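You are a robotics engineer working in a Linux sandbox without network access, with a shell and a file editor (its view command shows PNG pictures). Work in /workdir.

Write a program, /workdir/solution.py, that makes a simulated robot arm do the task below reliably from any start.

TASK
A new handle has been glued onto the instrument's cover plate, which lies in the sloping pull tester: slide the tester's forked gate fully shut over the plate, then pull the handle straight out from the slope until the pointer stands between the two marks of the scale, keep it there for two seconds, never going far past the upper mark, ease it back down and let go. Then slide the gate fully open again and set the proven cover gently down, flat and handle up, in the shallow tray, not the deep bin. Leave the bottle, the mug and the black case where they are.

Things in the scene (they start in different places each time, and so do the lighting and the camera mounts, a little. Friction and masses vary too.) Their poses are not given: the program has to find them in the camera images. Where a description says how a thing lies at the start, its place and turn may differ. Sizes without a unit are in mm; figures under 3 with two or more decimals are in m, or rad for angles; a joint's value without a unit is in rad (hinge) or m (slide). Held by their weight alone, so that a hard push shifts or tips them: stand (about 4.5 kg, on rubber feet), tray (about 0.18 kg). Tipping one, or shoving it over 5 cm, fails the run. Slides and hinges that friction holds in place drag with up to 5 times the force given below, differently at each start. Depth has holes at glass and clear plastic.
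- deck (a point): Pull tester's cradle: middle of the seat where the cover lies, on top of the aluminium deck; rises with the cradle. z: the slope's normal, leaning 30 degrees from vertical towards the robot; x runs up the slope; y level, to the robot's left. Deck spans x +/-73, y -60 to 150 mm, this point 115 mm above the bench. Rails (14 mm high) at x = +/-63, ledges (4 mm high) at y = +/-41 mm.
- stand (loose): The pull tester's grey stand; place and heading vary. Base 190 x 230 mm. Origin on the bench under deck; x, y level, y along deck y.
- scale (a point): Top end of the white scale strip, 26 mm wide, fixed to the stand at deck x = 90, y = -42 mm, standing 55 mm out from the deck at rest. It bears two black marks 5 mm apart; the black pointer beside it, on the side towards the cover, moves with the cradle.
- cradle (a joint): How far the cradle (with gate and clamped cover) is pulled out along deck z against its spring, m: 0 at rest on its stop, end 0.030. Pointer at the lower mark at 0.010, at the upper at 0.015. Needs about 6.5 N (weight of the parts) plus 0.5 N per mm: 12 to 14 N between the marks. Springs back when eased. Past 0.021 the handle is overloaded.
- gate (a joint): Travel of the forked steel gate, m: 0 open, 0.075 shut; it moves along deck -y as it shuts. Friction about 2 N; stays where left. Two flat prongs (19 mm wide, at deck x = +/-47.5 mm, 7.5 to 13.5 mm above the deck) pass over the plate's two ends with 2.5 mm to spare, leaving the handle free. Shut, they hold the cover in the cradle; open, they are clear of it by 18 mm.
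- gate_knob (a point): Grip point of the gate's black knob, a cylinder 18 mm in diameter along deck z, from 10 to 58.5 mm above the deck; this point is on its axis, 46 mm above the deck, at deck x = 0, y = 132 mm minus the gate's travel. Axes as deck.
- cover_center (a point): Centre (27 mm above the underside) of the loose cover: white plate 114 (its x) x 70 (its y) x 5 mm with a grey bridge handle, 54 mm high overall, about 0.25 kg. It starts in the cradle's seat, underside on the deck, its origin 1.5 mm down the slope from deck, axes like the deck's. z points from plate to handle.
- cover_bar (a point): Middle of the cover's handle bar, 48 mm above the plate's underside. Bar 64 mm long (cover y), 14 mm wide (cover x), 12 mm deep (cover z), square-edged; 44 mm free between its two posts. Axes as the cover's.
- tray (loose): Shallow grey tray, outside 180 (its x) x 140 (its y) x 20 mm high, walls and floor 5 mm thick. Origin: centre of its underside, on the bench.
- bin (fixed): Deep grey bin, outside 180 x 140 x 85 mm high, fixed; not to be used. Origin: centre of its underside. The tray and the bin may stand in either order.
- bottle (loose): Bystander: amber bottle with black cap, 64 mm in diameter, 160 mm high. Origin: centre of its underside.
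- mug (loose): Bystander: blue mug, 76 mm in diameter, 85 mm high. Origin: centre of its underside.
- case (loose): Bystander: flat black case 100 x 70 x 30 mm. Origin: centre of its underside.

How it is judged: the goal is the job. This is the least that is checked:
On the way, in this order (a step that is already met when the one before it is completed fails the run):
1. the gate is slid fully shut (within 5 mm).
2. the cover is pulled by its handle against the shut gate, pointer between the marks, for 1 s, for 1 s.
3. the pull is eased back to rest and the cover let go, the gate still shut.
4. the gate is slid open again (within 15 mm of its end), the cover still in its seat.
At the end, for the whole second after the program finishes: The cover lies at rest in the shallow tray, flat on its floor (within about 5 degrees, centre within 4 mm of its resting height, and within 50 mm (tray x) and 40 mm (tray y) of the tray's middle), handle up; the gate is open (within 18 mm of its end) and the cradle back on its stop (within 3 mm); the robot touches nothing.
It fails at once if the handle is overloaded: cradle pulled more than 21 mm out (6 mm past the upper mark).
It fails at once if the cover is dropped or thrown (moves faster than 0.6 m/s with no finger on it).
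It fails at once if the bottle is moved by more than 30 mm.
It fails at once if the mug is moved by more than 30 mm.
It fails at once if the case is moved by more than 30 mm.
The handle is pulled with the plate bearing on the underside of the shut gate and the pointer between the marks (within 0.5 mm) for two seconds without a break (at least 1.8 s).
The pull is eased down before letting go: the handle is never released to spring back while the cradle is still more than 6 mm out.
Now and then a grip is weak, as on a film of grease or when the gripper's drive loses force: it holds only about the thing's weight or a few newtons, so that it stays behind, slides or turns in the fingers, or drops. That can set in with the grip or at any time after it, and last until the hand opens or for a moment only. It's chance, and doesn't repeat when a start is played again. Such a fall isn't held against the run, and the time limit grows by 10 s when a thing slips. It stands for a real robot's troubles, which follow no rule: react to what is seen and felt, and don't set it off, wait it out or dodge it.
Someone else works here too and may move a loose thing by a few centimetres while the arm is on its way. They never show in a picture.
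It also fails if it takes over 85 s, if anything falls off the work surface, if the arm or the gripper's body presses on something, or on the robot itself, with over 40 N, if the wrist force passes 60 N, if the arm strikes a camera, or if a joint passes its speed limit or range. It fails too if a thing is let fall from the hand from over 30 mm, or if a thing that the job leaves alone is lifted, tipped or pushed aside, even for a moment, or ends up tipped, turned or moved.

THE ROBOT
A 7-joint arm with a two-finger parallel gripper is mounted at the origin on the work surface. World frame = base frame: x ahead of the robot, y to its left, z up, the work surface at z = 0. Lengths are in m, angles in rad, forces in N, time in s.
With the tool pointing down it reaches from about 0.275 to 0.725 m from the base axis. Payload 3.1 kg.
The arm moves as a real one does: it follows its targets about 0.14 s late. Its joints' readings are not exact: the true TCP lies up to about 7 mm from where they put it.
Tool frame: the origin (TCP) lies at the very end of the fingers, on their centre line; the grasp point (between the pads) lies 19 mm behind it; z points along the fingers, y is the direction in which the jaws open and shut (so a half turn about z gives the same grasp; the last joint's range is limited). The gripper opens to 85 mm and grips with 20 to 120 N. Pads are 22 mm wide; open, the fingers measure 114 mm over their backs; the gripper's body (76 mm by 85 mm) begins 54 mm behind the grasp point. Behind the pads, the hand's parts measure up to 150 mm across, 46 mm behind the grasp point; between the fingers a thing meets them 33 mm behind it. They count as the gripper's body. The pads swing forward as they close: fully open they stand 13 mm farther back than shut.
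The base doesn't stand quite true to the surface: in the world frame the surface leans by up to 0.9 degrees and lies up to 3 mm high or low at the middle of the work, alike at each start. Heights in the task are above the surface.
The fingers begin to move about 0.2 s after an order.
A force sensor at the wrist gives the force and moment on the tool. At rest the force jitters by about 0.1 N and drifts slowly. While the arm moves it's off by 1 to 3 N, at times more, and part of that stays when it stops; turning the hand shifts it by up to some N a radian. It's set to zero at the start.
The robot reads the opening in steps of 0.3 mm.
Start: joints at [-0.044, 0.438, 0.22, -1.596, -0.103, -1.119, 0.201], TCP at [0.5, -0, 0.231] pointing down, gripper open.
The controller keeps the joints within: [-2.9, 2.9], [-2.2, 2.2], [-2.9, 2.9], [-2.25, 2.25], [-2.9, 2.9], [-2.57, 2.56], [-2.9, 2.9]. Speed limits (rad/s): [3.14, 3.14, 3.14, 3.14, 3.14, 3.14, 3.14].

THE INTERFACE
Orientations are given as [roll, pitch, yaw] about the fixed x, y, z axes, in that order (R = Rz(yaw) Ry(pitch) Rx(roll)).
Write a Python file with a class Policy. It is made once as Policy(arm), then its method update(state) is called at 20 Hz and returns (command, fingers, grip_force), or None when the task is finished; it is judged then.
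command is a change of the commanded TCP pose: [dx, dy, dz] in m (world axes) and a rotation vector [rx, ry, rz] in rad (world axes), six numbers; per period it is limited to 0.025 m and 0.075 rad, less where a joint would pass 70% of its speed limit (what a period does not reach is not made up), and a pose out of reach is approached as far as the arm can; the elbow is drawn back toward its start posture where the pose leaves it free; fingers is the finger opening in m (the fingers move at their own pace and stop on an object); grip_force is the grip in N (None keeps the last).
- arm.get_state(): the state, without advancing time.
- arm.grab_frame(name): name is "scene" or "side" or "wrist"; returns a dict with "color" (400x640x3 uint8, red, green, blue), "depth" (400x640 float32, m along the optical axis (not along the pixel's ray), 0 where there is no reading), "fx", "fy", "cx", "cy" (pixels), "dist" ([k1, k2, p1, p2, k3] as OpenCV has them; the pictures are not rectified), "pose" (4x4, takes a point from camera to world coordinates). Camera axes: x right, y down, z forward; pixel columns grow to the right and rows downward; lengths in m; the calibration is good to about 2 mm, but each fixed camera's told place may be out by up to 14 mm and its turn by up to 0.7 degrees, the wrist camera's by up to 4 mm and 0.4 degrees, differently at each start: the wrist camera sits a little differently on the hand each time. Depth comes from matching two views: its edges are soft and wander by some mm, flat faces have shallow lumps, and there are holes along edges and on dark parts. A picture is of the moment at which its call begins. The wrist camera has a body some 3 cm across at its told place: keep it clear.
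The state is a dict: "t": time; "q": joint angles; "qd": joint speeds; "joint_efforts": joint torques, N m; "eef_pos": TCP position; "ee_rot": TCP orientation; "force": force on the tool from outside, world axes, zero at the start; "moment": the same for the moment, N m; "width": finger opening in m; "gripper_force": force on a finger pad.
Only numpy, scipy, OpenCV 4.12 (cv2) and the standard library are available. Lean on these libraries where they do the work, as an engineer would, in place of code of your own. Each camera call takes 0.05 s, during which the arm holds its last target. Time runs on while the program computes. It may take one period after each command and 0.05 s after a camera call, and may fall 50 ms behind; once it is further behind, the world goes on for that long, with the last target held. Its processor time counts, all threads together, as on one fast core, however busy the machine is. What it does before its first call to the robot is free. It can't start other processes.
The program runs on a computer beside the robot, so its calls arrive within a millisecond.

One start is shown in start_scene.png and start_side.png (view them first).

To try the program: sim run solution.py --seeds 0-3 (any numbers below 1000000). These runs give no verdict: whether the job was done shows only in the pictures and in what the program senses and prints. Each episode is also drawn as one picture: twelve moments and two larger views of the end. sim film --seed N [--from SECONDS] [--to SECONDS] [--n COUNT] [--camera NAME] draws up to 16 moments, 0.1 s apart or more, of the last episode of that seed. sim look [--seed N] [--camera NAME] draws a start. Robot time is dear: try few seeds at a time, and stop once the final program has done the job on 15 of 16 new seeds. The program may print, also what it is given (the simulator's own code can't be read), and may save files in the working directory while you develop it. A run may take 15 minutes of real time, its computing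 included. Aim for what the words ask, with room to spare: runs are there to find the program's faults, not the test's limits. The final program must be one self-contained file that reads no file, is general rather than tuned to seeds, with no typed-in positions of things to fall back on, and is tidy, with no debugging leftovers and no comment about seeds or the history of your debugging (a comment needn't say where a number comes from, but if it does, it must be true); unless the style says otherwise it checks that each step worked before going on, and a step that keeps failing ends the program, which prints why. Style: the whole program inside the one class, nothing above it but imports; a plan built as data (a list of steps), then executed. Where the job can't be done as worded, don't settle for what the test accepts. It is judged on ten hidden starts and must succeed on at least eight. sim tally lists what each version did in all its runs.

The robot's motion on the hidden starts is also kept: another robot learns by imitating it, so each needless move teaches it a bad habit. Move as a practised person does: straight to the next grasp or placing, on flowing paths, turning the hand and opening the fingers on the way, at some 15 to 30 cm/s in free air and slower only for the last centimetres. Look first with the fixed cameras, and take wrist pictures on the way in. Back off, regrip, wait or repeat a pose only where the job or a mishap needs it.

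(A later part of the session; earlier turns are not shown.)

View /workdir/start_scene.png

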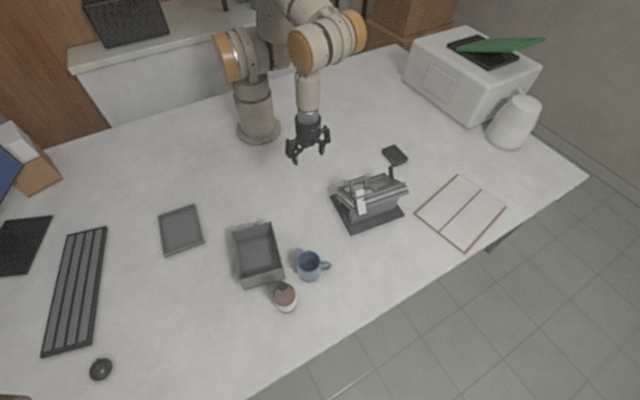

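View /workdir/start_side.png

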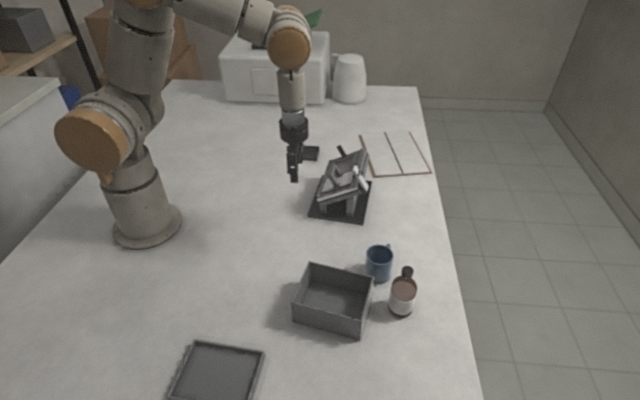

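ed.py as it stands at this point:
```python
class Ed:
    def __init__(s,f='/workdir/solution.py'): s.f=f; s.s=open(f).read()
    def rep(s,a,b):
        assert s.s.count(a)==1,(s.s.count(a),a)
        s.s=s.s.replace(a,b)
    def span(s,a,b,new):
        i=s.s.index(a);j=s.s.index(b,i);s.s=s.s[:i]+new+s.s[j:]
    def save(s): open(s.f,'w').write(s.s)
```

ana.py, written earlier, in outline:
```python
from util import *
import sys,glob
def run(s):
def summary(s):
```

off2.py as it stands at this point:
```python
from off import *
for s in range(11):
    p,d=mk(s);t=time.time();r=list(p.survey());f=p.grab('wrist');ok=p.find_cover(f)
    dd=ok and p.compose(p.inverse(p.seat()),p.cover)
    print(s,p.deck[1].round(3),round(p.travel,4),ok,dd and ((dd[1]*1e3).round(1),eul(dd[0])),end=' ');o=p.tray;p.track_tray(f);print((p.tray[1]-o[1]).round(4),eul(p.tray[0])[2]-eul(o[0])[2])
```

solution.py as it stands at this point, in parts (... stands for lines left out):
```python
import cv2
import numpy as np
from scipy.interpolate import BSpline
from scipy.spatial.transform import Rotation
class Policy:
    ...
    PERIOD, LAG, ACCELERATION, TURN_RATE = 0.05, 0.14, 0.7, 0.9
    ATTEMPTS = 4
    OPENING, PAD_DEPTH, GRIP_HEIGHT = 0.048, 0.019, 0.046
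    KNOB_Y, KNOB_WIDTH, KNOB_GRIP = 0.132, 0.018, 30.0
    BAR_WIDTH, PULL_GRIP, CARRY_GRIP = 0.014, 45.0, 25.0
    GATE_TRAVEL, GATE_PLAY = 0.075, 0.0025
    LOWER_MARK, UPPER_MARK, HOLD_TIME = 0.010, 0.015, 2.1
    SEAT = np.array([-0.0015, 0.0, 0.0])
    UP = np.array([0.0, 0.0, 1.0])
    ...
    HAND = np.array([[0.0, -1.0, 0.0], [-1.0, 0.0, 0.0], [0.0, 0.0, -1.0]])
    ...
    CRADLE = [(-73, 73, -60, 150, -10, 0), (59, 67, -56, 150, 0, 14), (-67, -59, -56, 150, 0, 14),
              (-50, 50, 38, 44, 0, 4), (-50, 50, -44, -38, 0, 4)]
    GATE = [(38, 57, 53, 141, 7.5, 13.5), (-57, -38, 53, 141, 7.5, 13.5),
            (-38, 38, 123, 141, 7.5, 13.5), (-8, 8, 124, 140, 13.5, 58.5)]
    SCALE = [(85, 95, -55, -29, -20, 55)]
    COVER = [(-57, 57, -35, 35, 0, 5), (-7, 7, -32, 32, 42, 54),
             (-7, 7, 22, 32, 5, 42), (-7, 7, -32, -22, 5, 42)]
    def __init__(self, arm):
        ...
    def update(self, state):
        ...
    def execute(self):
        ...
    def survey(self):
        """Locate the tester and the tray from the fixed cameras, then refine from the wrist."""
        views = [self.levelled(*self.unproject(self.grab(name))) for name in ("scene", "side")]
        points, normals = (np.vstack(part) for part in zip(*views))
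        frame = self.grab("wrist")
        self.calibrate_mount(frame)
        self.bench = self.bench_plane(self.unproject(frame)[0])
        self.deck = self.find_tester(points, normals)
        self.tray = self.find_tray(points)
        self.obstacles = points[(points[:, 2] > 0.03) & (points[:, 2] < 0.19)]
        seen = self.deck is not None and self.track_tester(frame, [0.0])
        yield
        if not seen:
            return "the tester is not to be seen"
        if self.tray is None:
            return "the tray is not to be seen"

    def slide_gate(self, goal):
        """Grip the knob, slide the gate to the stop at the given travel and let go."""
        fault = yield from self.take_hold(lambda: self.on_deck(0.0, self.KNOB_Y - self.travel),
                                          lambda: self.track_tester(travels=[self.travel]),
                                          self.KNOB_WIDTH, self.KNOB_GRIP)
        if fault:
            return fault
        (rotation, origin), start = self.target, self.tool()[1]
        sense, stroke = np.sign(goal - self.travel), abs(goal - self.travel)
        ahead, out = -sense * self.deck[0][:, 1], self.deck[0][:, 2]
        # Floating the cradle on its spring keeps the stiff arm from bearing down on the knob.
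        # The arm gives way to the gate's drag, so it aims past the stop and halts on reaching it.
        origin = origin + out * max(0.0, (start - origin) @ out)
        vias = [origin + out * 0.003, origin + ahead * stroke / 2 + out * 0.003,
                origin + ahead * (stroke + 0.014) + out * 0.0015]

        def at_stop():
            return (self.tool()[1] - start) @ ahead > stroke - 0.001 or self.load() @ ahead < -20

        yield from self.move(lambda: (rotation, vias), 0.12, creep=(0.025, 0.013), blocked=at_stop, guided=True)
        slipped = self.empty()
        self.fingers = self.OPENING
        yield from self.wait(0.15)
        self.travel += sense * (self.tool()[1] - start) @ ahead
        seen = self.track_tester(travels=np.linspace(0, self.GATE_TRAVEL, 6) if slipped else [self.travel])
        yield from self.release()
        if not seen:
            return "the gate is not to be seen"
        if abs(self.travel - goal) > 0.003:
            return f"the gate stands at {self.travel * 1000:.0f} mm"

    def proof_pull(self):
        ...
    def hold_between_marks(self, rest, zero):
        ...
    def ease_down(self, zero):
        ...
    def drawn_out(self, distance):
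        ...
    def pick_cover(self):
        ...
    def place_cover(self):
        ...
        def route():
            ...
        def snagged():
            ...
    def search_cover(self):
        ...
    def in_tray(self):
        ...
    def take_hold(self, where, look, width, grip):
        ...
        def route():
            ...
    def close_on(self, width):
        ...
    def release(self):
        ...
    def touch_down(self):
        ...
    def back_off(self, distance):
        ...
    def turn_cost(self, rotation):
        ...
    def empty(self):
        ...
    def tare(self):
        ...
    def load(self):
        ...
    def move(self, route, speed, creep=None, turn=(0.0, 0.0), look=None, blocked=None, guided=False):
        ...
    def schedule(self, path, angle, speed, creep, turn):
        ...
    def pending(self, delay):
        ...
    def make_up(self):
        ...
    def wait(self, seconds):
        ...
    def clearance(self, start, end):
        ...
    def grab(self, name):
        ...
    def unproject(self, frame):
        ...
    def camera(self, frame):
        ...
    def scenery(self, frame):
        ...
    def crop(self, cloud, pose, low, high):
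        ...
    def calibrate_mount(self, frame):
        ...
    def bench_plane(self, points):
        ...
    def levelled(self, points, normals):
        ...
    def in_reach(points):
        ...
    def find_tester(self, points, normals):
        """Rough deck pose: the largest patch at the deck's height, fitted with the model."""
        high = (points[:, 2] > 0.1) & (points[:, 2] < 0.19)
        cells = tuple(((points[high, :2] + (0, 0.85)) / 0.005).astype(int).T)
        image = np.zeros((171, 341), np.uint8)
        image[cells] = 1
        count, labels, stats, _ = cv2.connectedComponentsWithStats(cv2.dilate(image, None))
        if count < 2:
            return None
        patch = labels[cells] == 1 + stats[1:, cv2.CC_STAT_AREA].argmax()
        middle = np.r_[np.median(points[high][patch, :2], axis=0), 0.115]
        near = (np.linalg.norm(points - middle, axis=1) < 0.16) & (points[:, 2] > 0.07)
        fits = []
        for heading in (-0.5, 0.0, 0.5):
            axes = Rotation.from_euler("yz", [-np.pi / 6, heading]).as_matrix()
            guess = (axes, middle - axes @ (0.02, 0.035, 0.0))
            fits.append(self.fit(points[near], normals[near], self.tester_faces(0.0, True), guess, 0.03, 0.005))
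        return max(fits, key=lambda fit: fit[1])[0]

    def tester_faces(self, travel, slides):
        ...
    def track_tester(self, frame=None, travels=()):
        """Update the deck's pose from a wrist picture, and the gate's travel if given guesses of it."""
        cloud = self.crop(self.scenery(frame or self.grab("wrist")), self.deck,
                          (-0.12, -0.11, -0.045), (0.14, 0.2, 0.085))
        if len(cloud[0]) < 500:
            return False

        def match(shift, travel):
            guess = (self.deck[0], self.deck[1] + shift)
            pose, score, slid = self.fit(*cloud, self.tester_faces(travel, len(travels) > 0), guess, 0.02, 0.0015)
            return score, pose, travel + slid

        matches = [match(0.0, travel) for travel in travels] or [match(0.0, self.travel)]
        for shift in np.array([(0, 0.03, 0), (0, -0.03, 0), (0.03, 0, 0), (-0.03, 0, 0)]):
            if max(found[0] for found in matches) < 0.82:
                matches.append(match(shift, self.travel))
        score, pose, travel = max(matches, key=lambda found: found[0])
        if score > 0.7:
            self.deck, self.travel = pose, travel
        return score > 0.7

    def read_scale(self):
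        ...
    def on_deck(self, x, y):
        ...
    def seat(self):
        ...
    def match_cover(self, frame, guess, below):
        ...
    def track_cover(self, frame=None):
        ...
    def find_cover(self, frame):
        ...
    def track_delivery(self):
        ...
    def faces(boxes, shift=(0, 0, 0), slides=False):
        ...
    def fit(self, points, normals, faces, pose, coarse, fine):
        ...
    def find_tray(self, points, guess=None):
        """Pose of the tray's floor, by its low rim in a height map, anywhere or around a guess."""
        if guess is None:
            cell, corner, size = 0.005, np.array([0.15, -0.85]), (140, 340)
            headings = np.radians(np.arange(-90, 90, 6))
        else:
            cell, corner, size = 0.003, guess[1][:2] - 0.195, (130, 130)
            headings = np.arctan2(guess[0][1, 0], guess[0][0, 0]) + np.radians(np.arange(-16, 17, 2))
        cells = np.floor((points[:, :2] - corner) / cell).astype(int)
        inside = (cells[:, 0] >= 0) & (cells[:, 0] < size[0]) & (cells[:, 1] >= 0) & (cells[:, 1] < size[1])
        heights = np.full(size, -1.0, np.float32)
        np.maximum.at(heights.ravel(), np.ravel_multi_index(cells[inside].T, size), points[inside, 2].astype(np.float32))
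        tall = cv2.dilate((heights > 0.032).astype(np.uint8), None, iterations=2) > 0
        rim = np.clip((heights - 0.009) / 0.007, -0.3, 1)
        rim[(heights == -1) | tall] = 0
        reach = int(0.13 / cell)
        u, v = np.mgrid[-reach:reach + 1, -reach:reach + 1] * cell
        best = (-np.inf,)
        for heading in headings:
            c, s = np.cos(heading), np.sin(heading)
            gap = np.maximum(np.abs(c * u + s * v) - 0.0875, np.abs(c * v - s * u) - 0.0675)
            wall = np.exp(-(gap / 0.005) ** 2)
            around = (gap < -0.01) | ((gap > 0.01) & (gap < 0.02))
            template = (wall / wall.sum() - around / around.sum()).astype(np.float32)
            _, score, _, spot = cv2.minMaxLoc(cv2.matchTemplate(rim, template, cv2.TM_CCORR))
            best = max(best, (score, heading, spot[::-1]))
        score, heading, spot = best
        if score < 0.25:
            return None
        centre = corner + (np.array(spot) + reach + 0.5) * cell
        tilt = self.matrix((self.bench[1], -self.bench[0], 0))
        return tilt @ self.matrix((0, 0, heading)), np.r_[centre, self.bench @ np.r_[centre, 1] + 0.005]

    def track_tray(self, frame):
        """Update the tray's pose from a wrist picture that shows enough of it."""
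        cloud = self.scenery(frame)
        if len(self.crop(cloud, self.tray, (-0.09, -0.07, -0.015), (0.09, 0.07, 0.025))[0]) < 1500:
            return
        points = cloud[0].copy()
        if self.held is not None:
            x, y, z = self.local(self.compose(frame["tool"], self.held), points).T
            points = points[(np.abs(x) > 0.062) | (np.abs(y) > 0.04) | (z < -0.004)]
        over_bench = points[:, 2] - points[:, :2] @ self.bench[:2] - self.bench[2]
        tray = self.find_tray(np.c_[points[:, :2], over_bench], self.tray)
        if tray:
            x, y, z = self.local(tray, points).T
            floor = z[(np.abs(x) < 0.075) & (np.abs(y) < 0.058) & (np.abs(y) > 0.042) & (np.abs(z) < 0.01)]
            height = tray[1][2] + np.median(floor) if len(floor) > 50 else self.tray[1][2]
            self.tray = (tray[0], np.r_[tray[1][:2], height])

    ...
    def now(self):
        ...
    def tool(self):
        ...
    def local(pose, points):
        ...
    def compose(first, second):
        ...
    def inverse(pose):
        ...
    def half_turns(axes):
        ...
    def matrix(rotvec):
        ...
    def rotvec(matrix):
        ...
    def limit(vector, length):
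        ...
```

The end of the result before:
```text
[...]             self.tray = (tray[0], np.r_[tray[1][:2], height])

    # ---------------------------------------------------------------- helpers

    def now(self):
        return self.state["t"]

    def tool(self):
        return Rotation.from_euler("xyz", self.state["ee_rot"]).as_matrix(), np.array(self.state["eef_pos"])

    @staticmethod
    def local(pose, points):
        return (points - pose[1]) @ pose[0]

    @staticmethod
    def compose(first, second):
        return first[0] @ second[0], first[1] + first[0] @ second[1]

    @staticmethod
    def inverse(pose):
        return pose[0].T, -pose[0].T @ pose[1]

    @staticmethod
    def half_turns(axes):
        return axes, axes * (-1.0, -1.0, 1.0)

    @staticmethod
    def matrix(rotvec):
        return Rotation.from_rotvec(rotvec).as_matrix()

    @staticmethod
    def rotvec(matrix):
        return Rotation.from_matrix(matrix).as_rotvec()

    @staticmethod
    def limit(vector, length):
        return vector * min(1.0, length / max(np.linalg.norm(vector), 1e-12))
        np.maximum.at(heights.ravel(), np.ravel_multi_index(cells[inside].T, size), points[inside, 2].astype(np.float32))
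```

```bash
cd /workdir; python3 - <<'E'
from ed import Ed
e=Ed()
e.rep("        slipped = self.empty()\n","")
e.rep('''        self.travel += sense * (self.tool()[1] - start) @ ahead
        seen = self.track_tester(travels=np.linspace(0, self.GATE_TRAVEL, 6) if slipped else [self.travel])''','''        seen = self.track_tester(travels=np.linspace(0, self.GATE_TRAVEL, 5))''')
e.rep("self.deck, self.travel = pose, travel","self.deck, self.travel = pose, np.clip(travel, 0.0, self.GATE_TRAVEL)")
e.rep('''        seen = self.deck is not None and self.track_tester(frame, [0.0])
        yield
        if not seen:
            return "the tester is not to be seen"
''','''        yield
        if self.deck is None:
            return "the tester is not to be seen"
        self.track_tester(frame, [0.0])
''')
e.rep("        return max(fits, key=lambda fit: fit[1])[0]\n","        pose, score, _ = max(fits, key=lambda fit: fit[1])\n        return pose if score > 0.5 else None\n")
e.rep('''        np.maximum.at(heights.ravel(), np.ravel_multi_index(cells[inside].T, size), points[inside, 2].astype(np.float32))''','''        spots = np.ravel_multi_index(cells[inside].T, size)
        np.maximum.at(heights.ravel(), spots, points[inside, 2].astype(np.float32))''')
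e.rep("cloud[0].copy()","cloud[0]")
e.rep('''        # Floating the cradle on its spring keeps the stiff arm from bearing down on the knob.
        # The arm gives way to the gate's drag, so it aims past the stop and halts on reaching it.''','''        # Floating the cradle on its spring keeps the hand from bearing down on the knob.
        # The gate's drag holds the arm back, so it aims past the stop and halts on reaching it.''')
e.rep('''        self.track_tester(frame, [0.0])
''','''        self.track_tester(frame, [0.0])
''')
# keep all of the survey's computing ahead of the first period
e.rep('''        yield
        if self.deck is None:
            return "the tester is not to be seen"
        self.track_tester(frame, [0.0])
''','''        if self.deck is not None:
            self.track_tester(frame, [0.0])
        yield
        if self.deck is None:
            return "the tester is not to be seen"
''')
e.rep("        sense, stroke = np.sign(goal - self.travel), abs(goal - self.travel)\n        ahead, out = -sense * self.deck[0][:, 1], self.deck[0][:, 2]",
"        stroke, out = abs(goal - self.travel), self.deck[0][:, 2]\n        ahead = self.deck[0][:, 1] * (-1.0 if goal > 0 else 1.0)")
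e.save()
E
OMP_NUM_THREADS=1 python3 - <<'E'
from ana import *
import solution,time
for s in (0,1,2,3,4,5,6,7,8,9):
    r=run(s);F=frames(s);o=[]
    ends=[r['T'][i+1] for i in range(len(r['T'])-1) if any(k in min(r['L'],key=lambda l:abs(l['t']-r['T'][i]-.5))['phase'] for k in('gate',)) and i>0]
    for T in ends:
        f=[f for f in F if f['t']<T][-1];p=solution.Policy(None);p.mount_error=f['mount'];p.deck=f['deck'];res=[]
        of=p.fit;sc=[]
        def fit(*a): x=of(*a);sc.append(x);return x
        p.fit=fit;t=time.time();p.track_tester(dict(f),np.linspace(0,.075,5));t=time.time()-t
        o.append('%.0f [%s]'%(p.travel*1e3,' '.join('%.0f:%.2f'%((g+x[2])*1e3,x[1]) for g,x in zip(np.linspace(0,.075,5),sc))))
    print(s,'%.2fs'%t,' | '.join(o))
E
```

```text
0 0.09s 43 [41:0.98 42:0.97 42:0.98 43:0.97 43:0.98] | 75 [38:0.84 61:0.89 75:0.98 75:0.97 75:0.95] | 37 [37:0.99 37:0.99 38:0.99 38:0.99 38:0.99] | 0 [0:0.98 0:0.99 0:0.98 10:0.96 35:0.89]
1 0.09s 75 [34:0.82 54:0.89 75:0.97 75:0.97 75:0.98] | 0 [-1:0.99 -0:0.99 -0:0.99 1:0.97 32:0.88]
2 0.09s 75 [36:0.84 63:0.91 75:0.98 75:0.98 76:0.97] | 0 [-2:0.99 -0:0.99 -2:0.99 13:0.94 36:0.89]
3 0.08s 75 [36:0.85 57:0.89 74:0.95 75:0.99 75:0.96] | 0 [-0:0.99 -1:0.99 -1:0.99 6:0.96 34:0.89]
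4 0.09s 74 [36:0.83 56:0.89 74:0.97 75:0.96 75:0.97] | 0 [0:0.99 0:1.00 0:0.99 6:0.98 28:0.87]
5 0.08s 75 [37:0.83 59:0.89 75:0.97 75:0.97 75:0.97] | 0 [-1:0.99 -0:1.00 -1:0.99 4:0.97 35:0.86]
6 0.09s 75 [41:0.83 59:0.89 75:0.97 75:0.99 75:0.97] | 0 [-0:0.99 -0:0.99 -1:0.99 4:0.97 29:0.90]
7 0.09s 75 [37:0.82 46:0.88 75:0.98 75:0.97 75:0.97] | 0 [-1:0.98 -1:0.99 -1:0.99 8:0.96 36:0.86]
8 0.08s 75 [39:0.83 63:0.89 75:0.98 75:0.98 75:0.97] | 0 [-0:0.99 -1:0.99 -0:0.99 6:0.95 36:0.89]
9 0.09s 75 [32:0.84 59:0.88 75:0.96 75:0.96 75:0.95] | 0 [-0:0.99 -0:0.99 -0:0.99 5:0.96 32:0.89]
```

```bash
cd /workdir; python3 - <<'E'
from ed import Ed
e=Ed()
e.rep("travels=np.linspace(0, self.GATE_TRAVEL, 5))","travels=np.linspace(goal, self.GATE_TRAVEL - goal, 3))")
e.rep("        score, pose, travel = max(matches, key=lambda found: found[0])\n","        best = max(found[0] for found in matches)\n        score, pose, travel = next(found for found in matches if found[0] > best - 0.03)\n")
e.save()
E
OMP_NUM_THREADS=1 python3 off2.py | cut -c1-50 | head -3; time sim run solution.py --seeds 100-107 2>&1 | sed 's/peaks (forces[^)]*)://'
```

```text
0 [0.601 0.038 0.109] 0.0099 True (array([-0.3, -0
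1 [0.474 0.144 0.111] 0.0029 True (array([ 0.2, -0
2 [0.569 0.107 0.109] 0.0021 True (array([ 0.1, -0
seed 100: ran (20.06 s, 0.06 s of it while the program computed)
   {'wrist_N': 23.89, 'joint_speed': 0.43}
  printed:
    Done: handle proven, gate open, cover in the tray.
seed 101: ran (19.98 s, 0.13 s of it while the program computed)
   {'wrist_N': 15.42, 'joint_speed': 0.48}
  printed:
    Done: handle proven, gate open, cover in the tray.
seed 102: ran (19.29 s, 0.19 s of it while the program computed)
   {'wrist_N': 24.78, 'joint_speed': 0.53}; upsets: ['tray was moved 26 mm at 15.3 s']
  printed:
    Done: handle proven, gate open, cover in the tray.
seed 103: ran (18.82 s, 0.17 s of it while the program computed)
   {'wrist_N': 21.74, 'joint_speed': 0.38}; upsets: ['tray was moved 18 mm at 4.9 s']
  printed:
    Done: handle proven, gate open, cover in the tray.
seed 104: ran (20.41 s, 0.16 s of it while the program computed)
   {'wrist_N': 17.38, 'joint_speed': 0.5}
  printed:
    Done: handle proven, gate open, cover in the tray.
seed 105: ran (19.59 s, 0.19 s of it while the program computed)
   {'wrist_N': 20.79, 'joint_speed': 0.51}; upsets: ['tray was moved 29 mm at 15.6 s']
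  printed:
    Done: handle proven, gate open, cover in the tray.
seed 106: ran (20.14 s, 0.14 s of it while the program computed)
   {'wrist_N': 19.88, 'joint_speed': 0.51}
  printed:
    Done: handle proven, gate open, cover in the tray.
seed 107: ran (20.46 s, 0.21 s of it while the program computed)
   {'wrist_N': 17.57, 'joint_speed': 0.51}
  printed:
    Done: handle proven, gate open, cover in the tray.
seed 100 drawn, picture: /workdir/pics/film_59_100.png
seed 101 drawn, picture: /workdir/pics/film_59_101.png
seed 102 drawn, picture: /workdir/pics/film_59_102.png
seed 103 drawn, picture: /workdir/pics/film_59_103.png
seed 104 drawn, picture: /workdir/pics/film_59_104.png
seed 105 drawn, picture: /workdir/pics/film_59_105.png
seed 106 drawn, picture: /workdir/pics/film_59_106.png
seed 107 drawn, picture: /workdir/pics/film_59_107.png
8 run

real	2m35.556s
user	0m0.060s
sys	0m0.026s
```

```bash
cd /workdir; sim run solution.py --seeds 108-115 2>&1 | sed 's/peaks (forces[^)]*)://' | grep -v -E "drawn|printed"; python3 - <<'E'
import cv2,glob,numpy as np
o=[]
for s in range(100,116):
    im=cv2.imread(sorted(glob.glob(f'/workdir/pics/film_*_{s}.png'))[-1])[675:]
    o.append(cv2.putText(cv2.resize(im,(660,248),interpolation=cv2.INTER_AREA),str(s),(5,40),0,.7,(0,0,255),2))
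o+=[o[0]*0]*2
cv2.imwrite('/workdir/pics/a.png',np.vstack([np.hstack(o[i:i+3]) for i in range(0,18,3)]))
E
sim film --seed 101 --from 5.5 --to 10 --n 12 --camera wrist
```

View /workdir/pics/a.png

```text
seed 108: ran (19.32 s, 0.12 s of it while the program computed)
   {'wrist_N': 22.83, 'joint_speed': 0.54}; upsets: ['tray was moved 27 mm at 15.2 s']
    Done: handle proven, gate open, cover in the tray.
seed 109: ran (20.59 s, 0.19 s of it while the program computed)
   {'wrist_N': 13.64, 'joint_speed': 0.52}
    Done: handle proven, gate open, cover in the tray.
seed 110: ran (20.32 s, 0.17 s of it while the program computed)
   {'wrist_N': 19.59, 'joint_speed': 0.5}
    Done: handle proven, gate open, cover in the tray.
seed 111: ran (21.85 s, 0.1 s of it while the program computed)
   {'wrist_N': 27.09, 'joint_speed': 0.52}
    At 6.9 s, trying again to proof-pull the handle: the handle slipped in the fingers.
    Done: handle proven, gate open, cover in the tray.
seed 112: ran (23.0 s)
   {'wrist_N': 17.12, 'joint_speed': 0.69}
    At 15.5 s, trying again to set the cover down in the tray: the cover slipped out of the fingers.
    Done: handle proven, gate open, cover in the tray.
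seed 113: ran (19.12 s, 0.17 s of it while the program computed)
   {'wrist_N': 29.09, 'joint_speed': 0.46}
    Done: handle proven, gate open, cover in the tray.
seed 114: ran (19.13 s, 0.08 s of it while the program computed)
   {'wrist_N': 34.96, 'joint_speed': 0.45}
    Done: handle proven, gate open, cover in the tray.
seed 115: ran (20.06 s, 0.06 s of it while the program computed)
   {'wrist_N': 23.96, 'joint_speed': 0.55}
    Done: handle proven, gate open, cover in the tray.
8 run
picture: /workdir/pics/part_2_101.png
```

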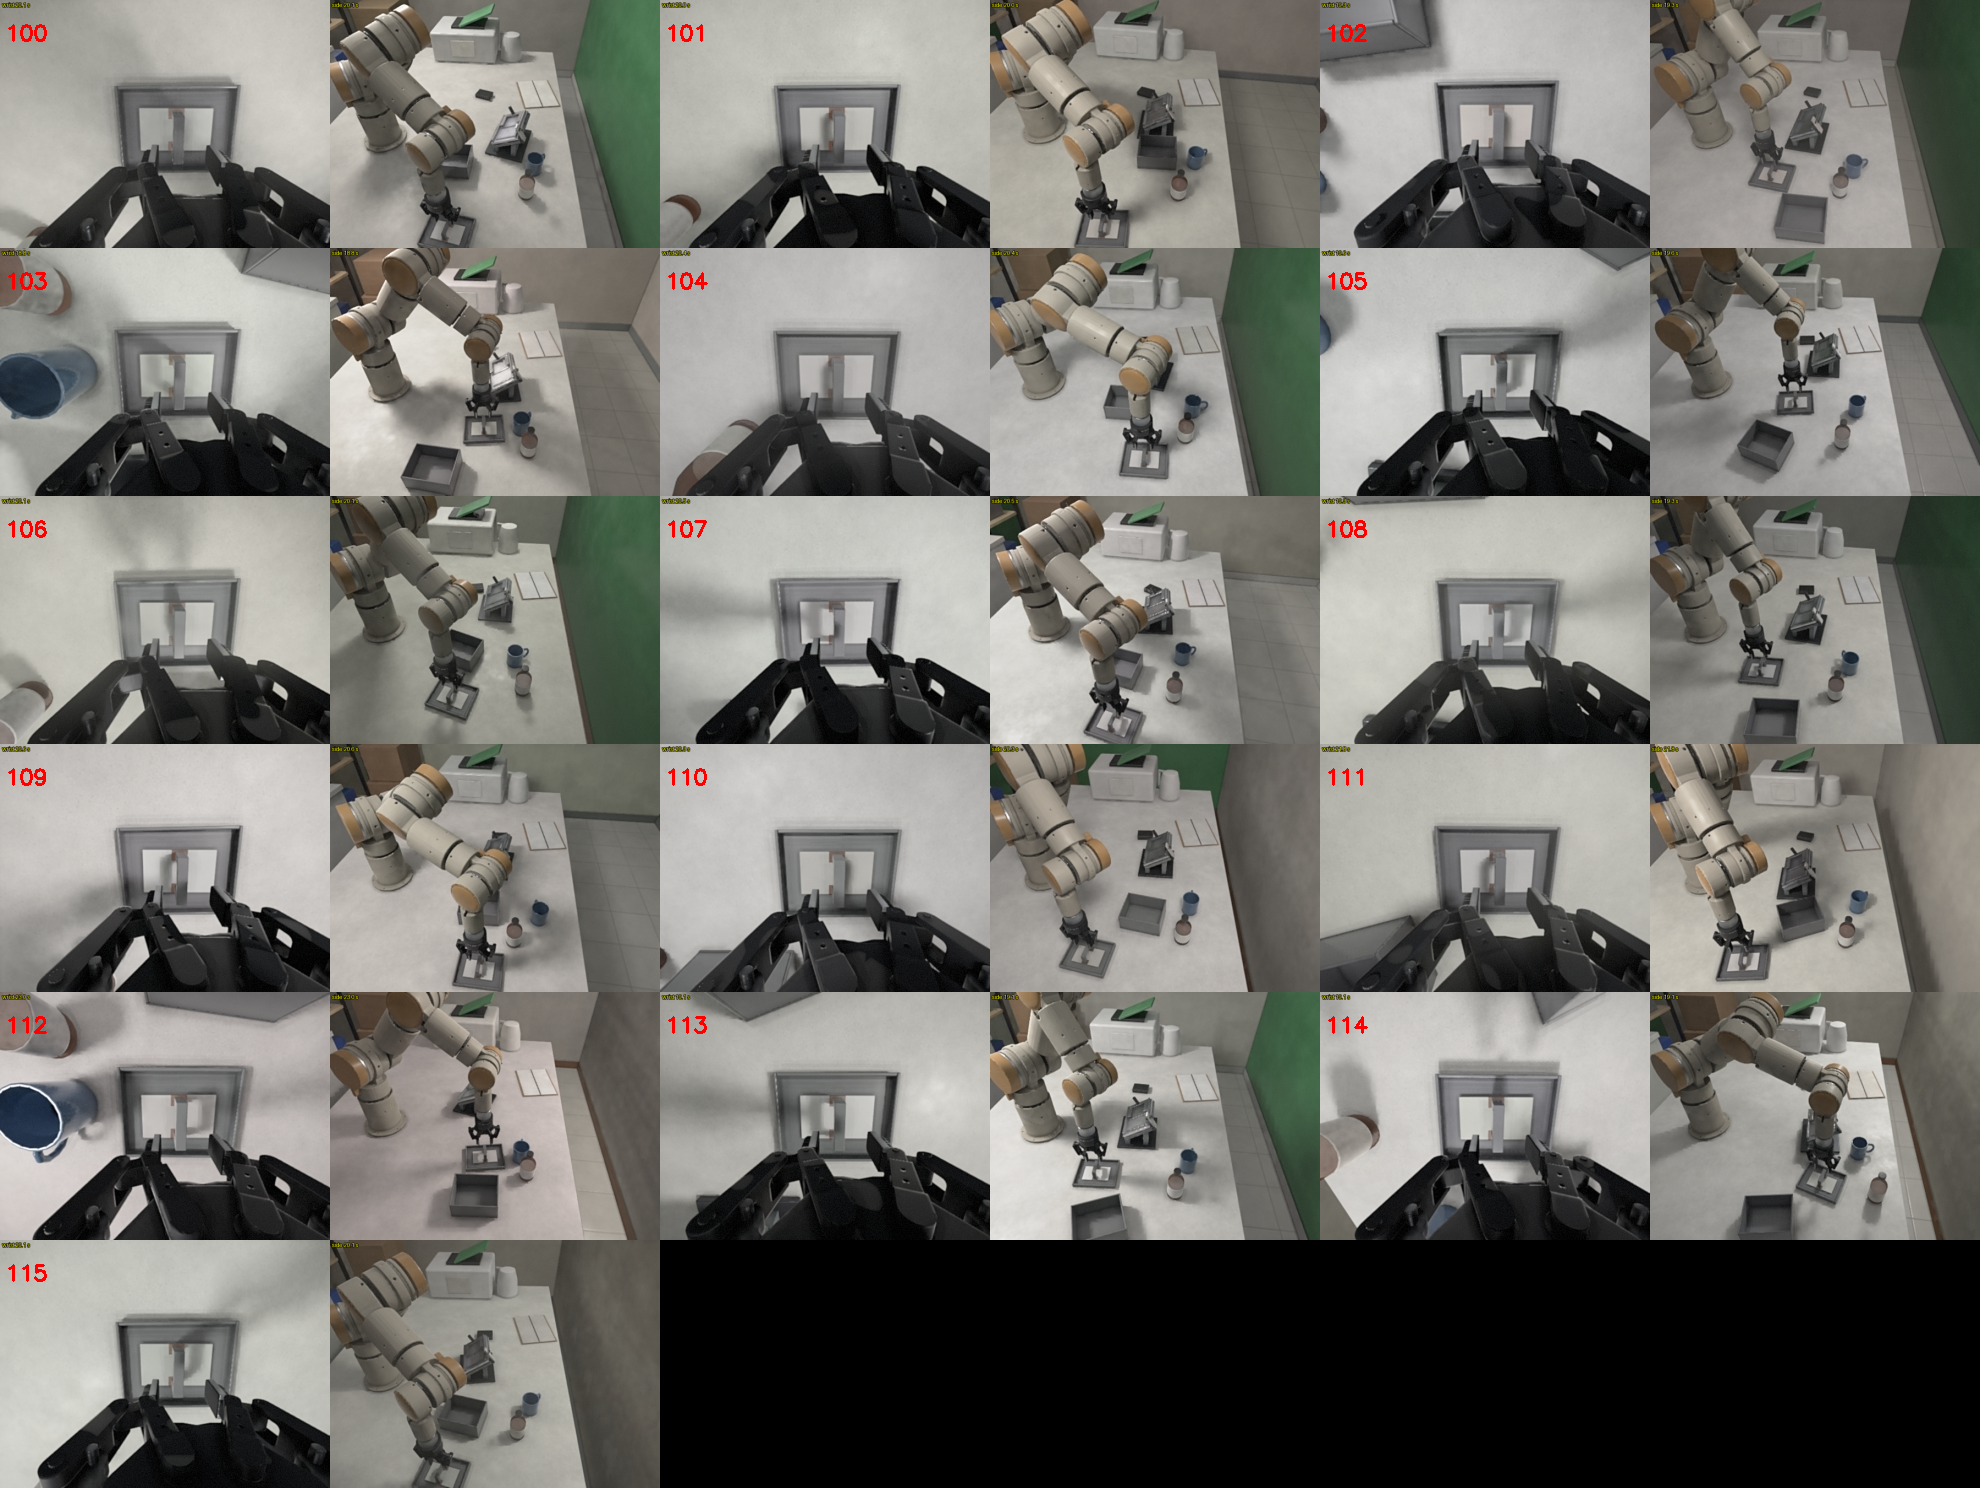

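```bash
cd /workdir; sim film --seed 112 --from 2 --to 18.5 --n 16 --camera wrist; sim tally | tail -8; grep -n -i -E "seed|debug|open\(" solution.py; awk 'length>120' solution.py | wc -l; head -8 solution.py
```

View /workdir/pics/part_2_101.png

```text
picture: /workdir/pics/part_3_112.png
version 7, dev.py: 4 runs, on seeds 0-3; peak wrist force 60 N, highest fall 1 mm, largest shift of a thing to be left alone 0 mm
version 8, dev.py: 2 runs, on seeds 2-3; peak wrist force 61 N, highest fall 0 mm, largest shift of a thing to be left alone 0 mm
version 9, dev.py: 4 runs, on seeds 0-3; peak wrist force 36 N, highest fall 0 mm, largest shift of a thing to be left alone 0 mm
version 10, dev.py: 7 runs, on seeds 1,4-9; peak wrist force 24 N, highest fall 1 mm, largest shift of a thing to be left alone 0 mm
version 11, dev.py: 4 runs, on seeds 3-6; peak wrist force 24 N, highest fall 117 mm, largest shift of a thing to be left alone 0 mm
version 12, dev.py: 1 runs, on seeds 0; peak wrist force 21 N, highest fall 4 mm, largest shift of a thing to be left alone 0 mm
version 13, dev.py: 2 runs, on seeds 4-5; peak wrist force 26 N, highest fall 126 mm, largest shift of a thing to be left alone 0 mm
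version 14, solution.py as it stands: 16 runs, on seeds 100-115; peak wrist force 35 N, highest fall 1 mm, largest shift of a thing to be left alone 0 mm
0
import cv2
import numpy as np
from scipy.interpolate import BSpline
from scipy.spatial.transform import Rotation


class Policy:
    """Proof-tests the cover's handle in the pull tester, then lays the cover in the tray.
```

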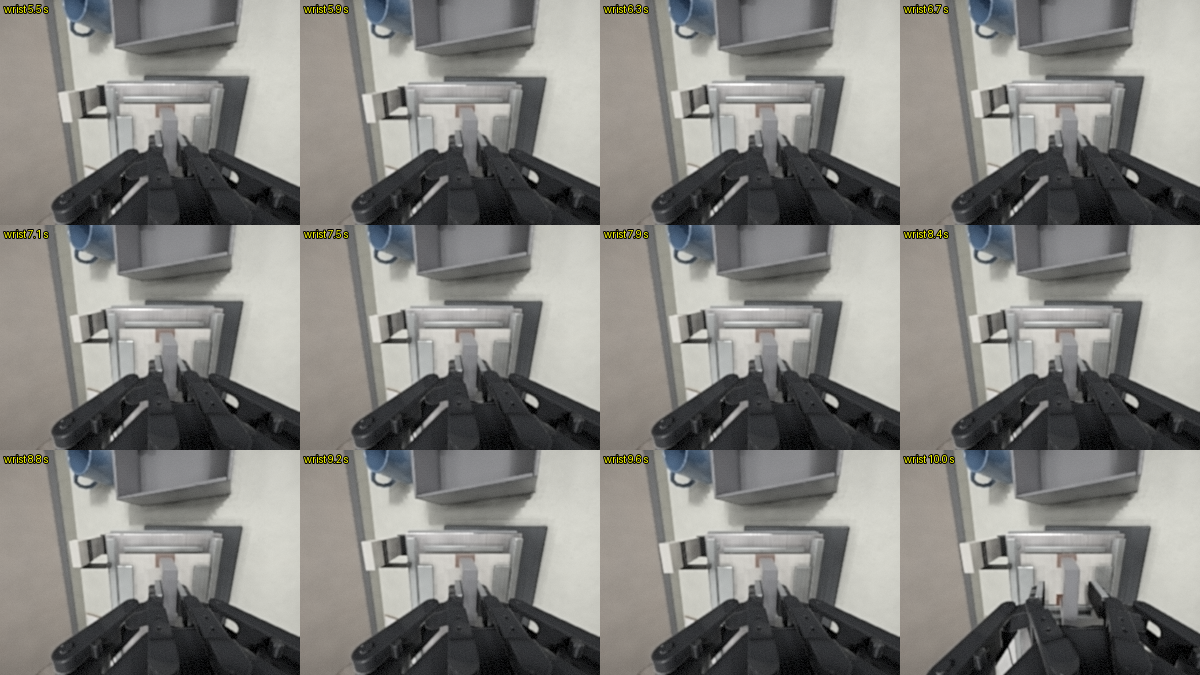

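View /workdir/pics/part_3_112.png

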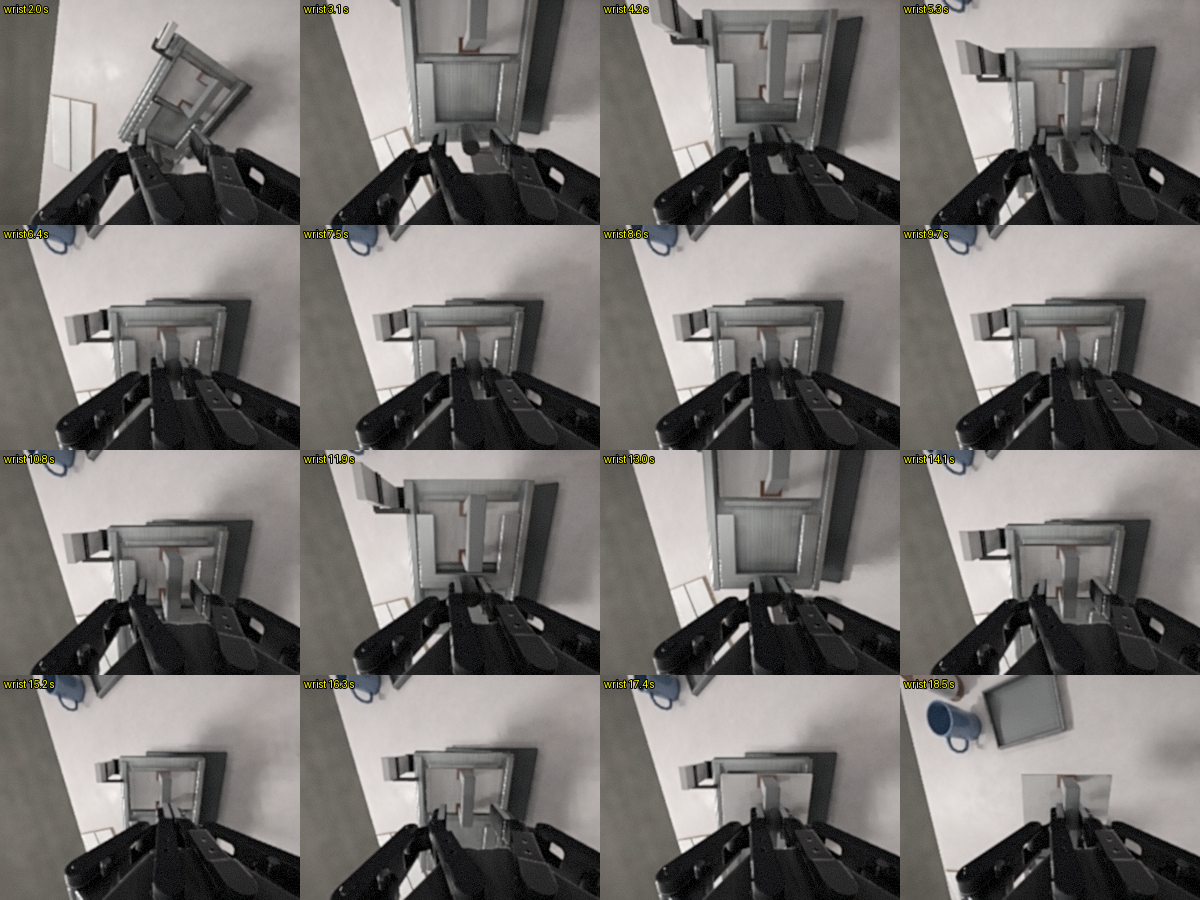

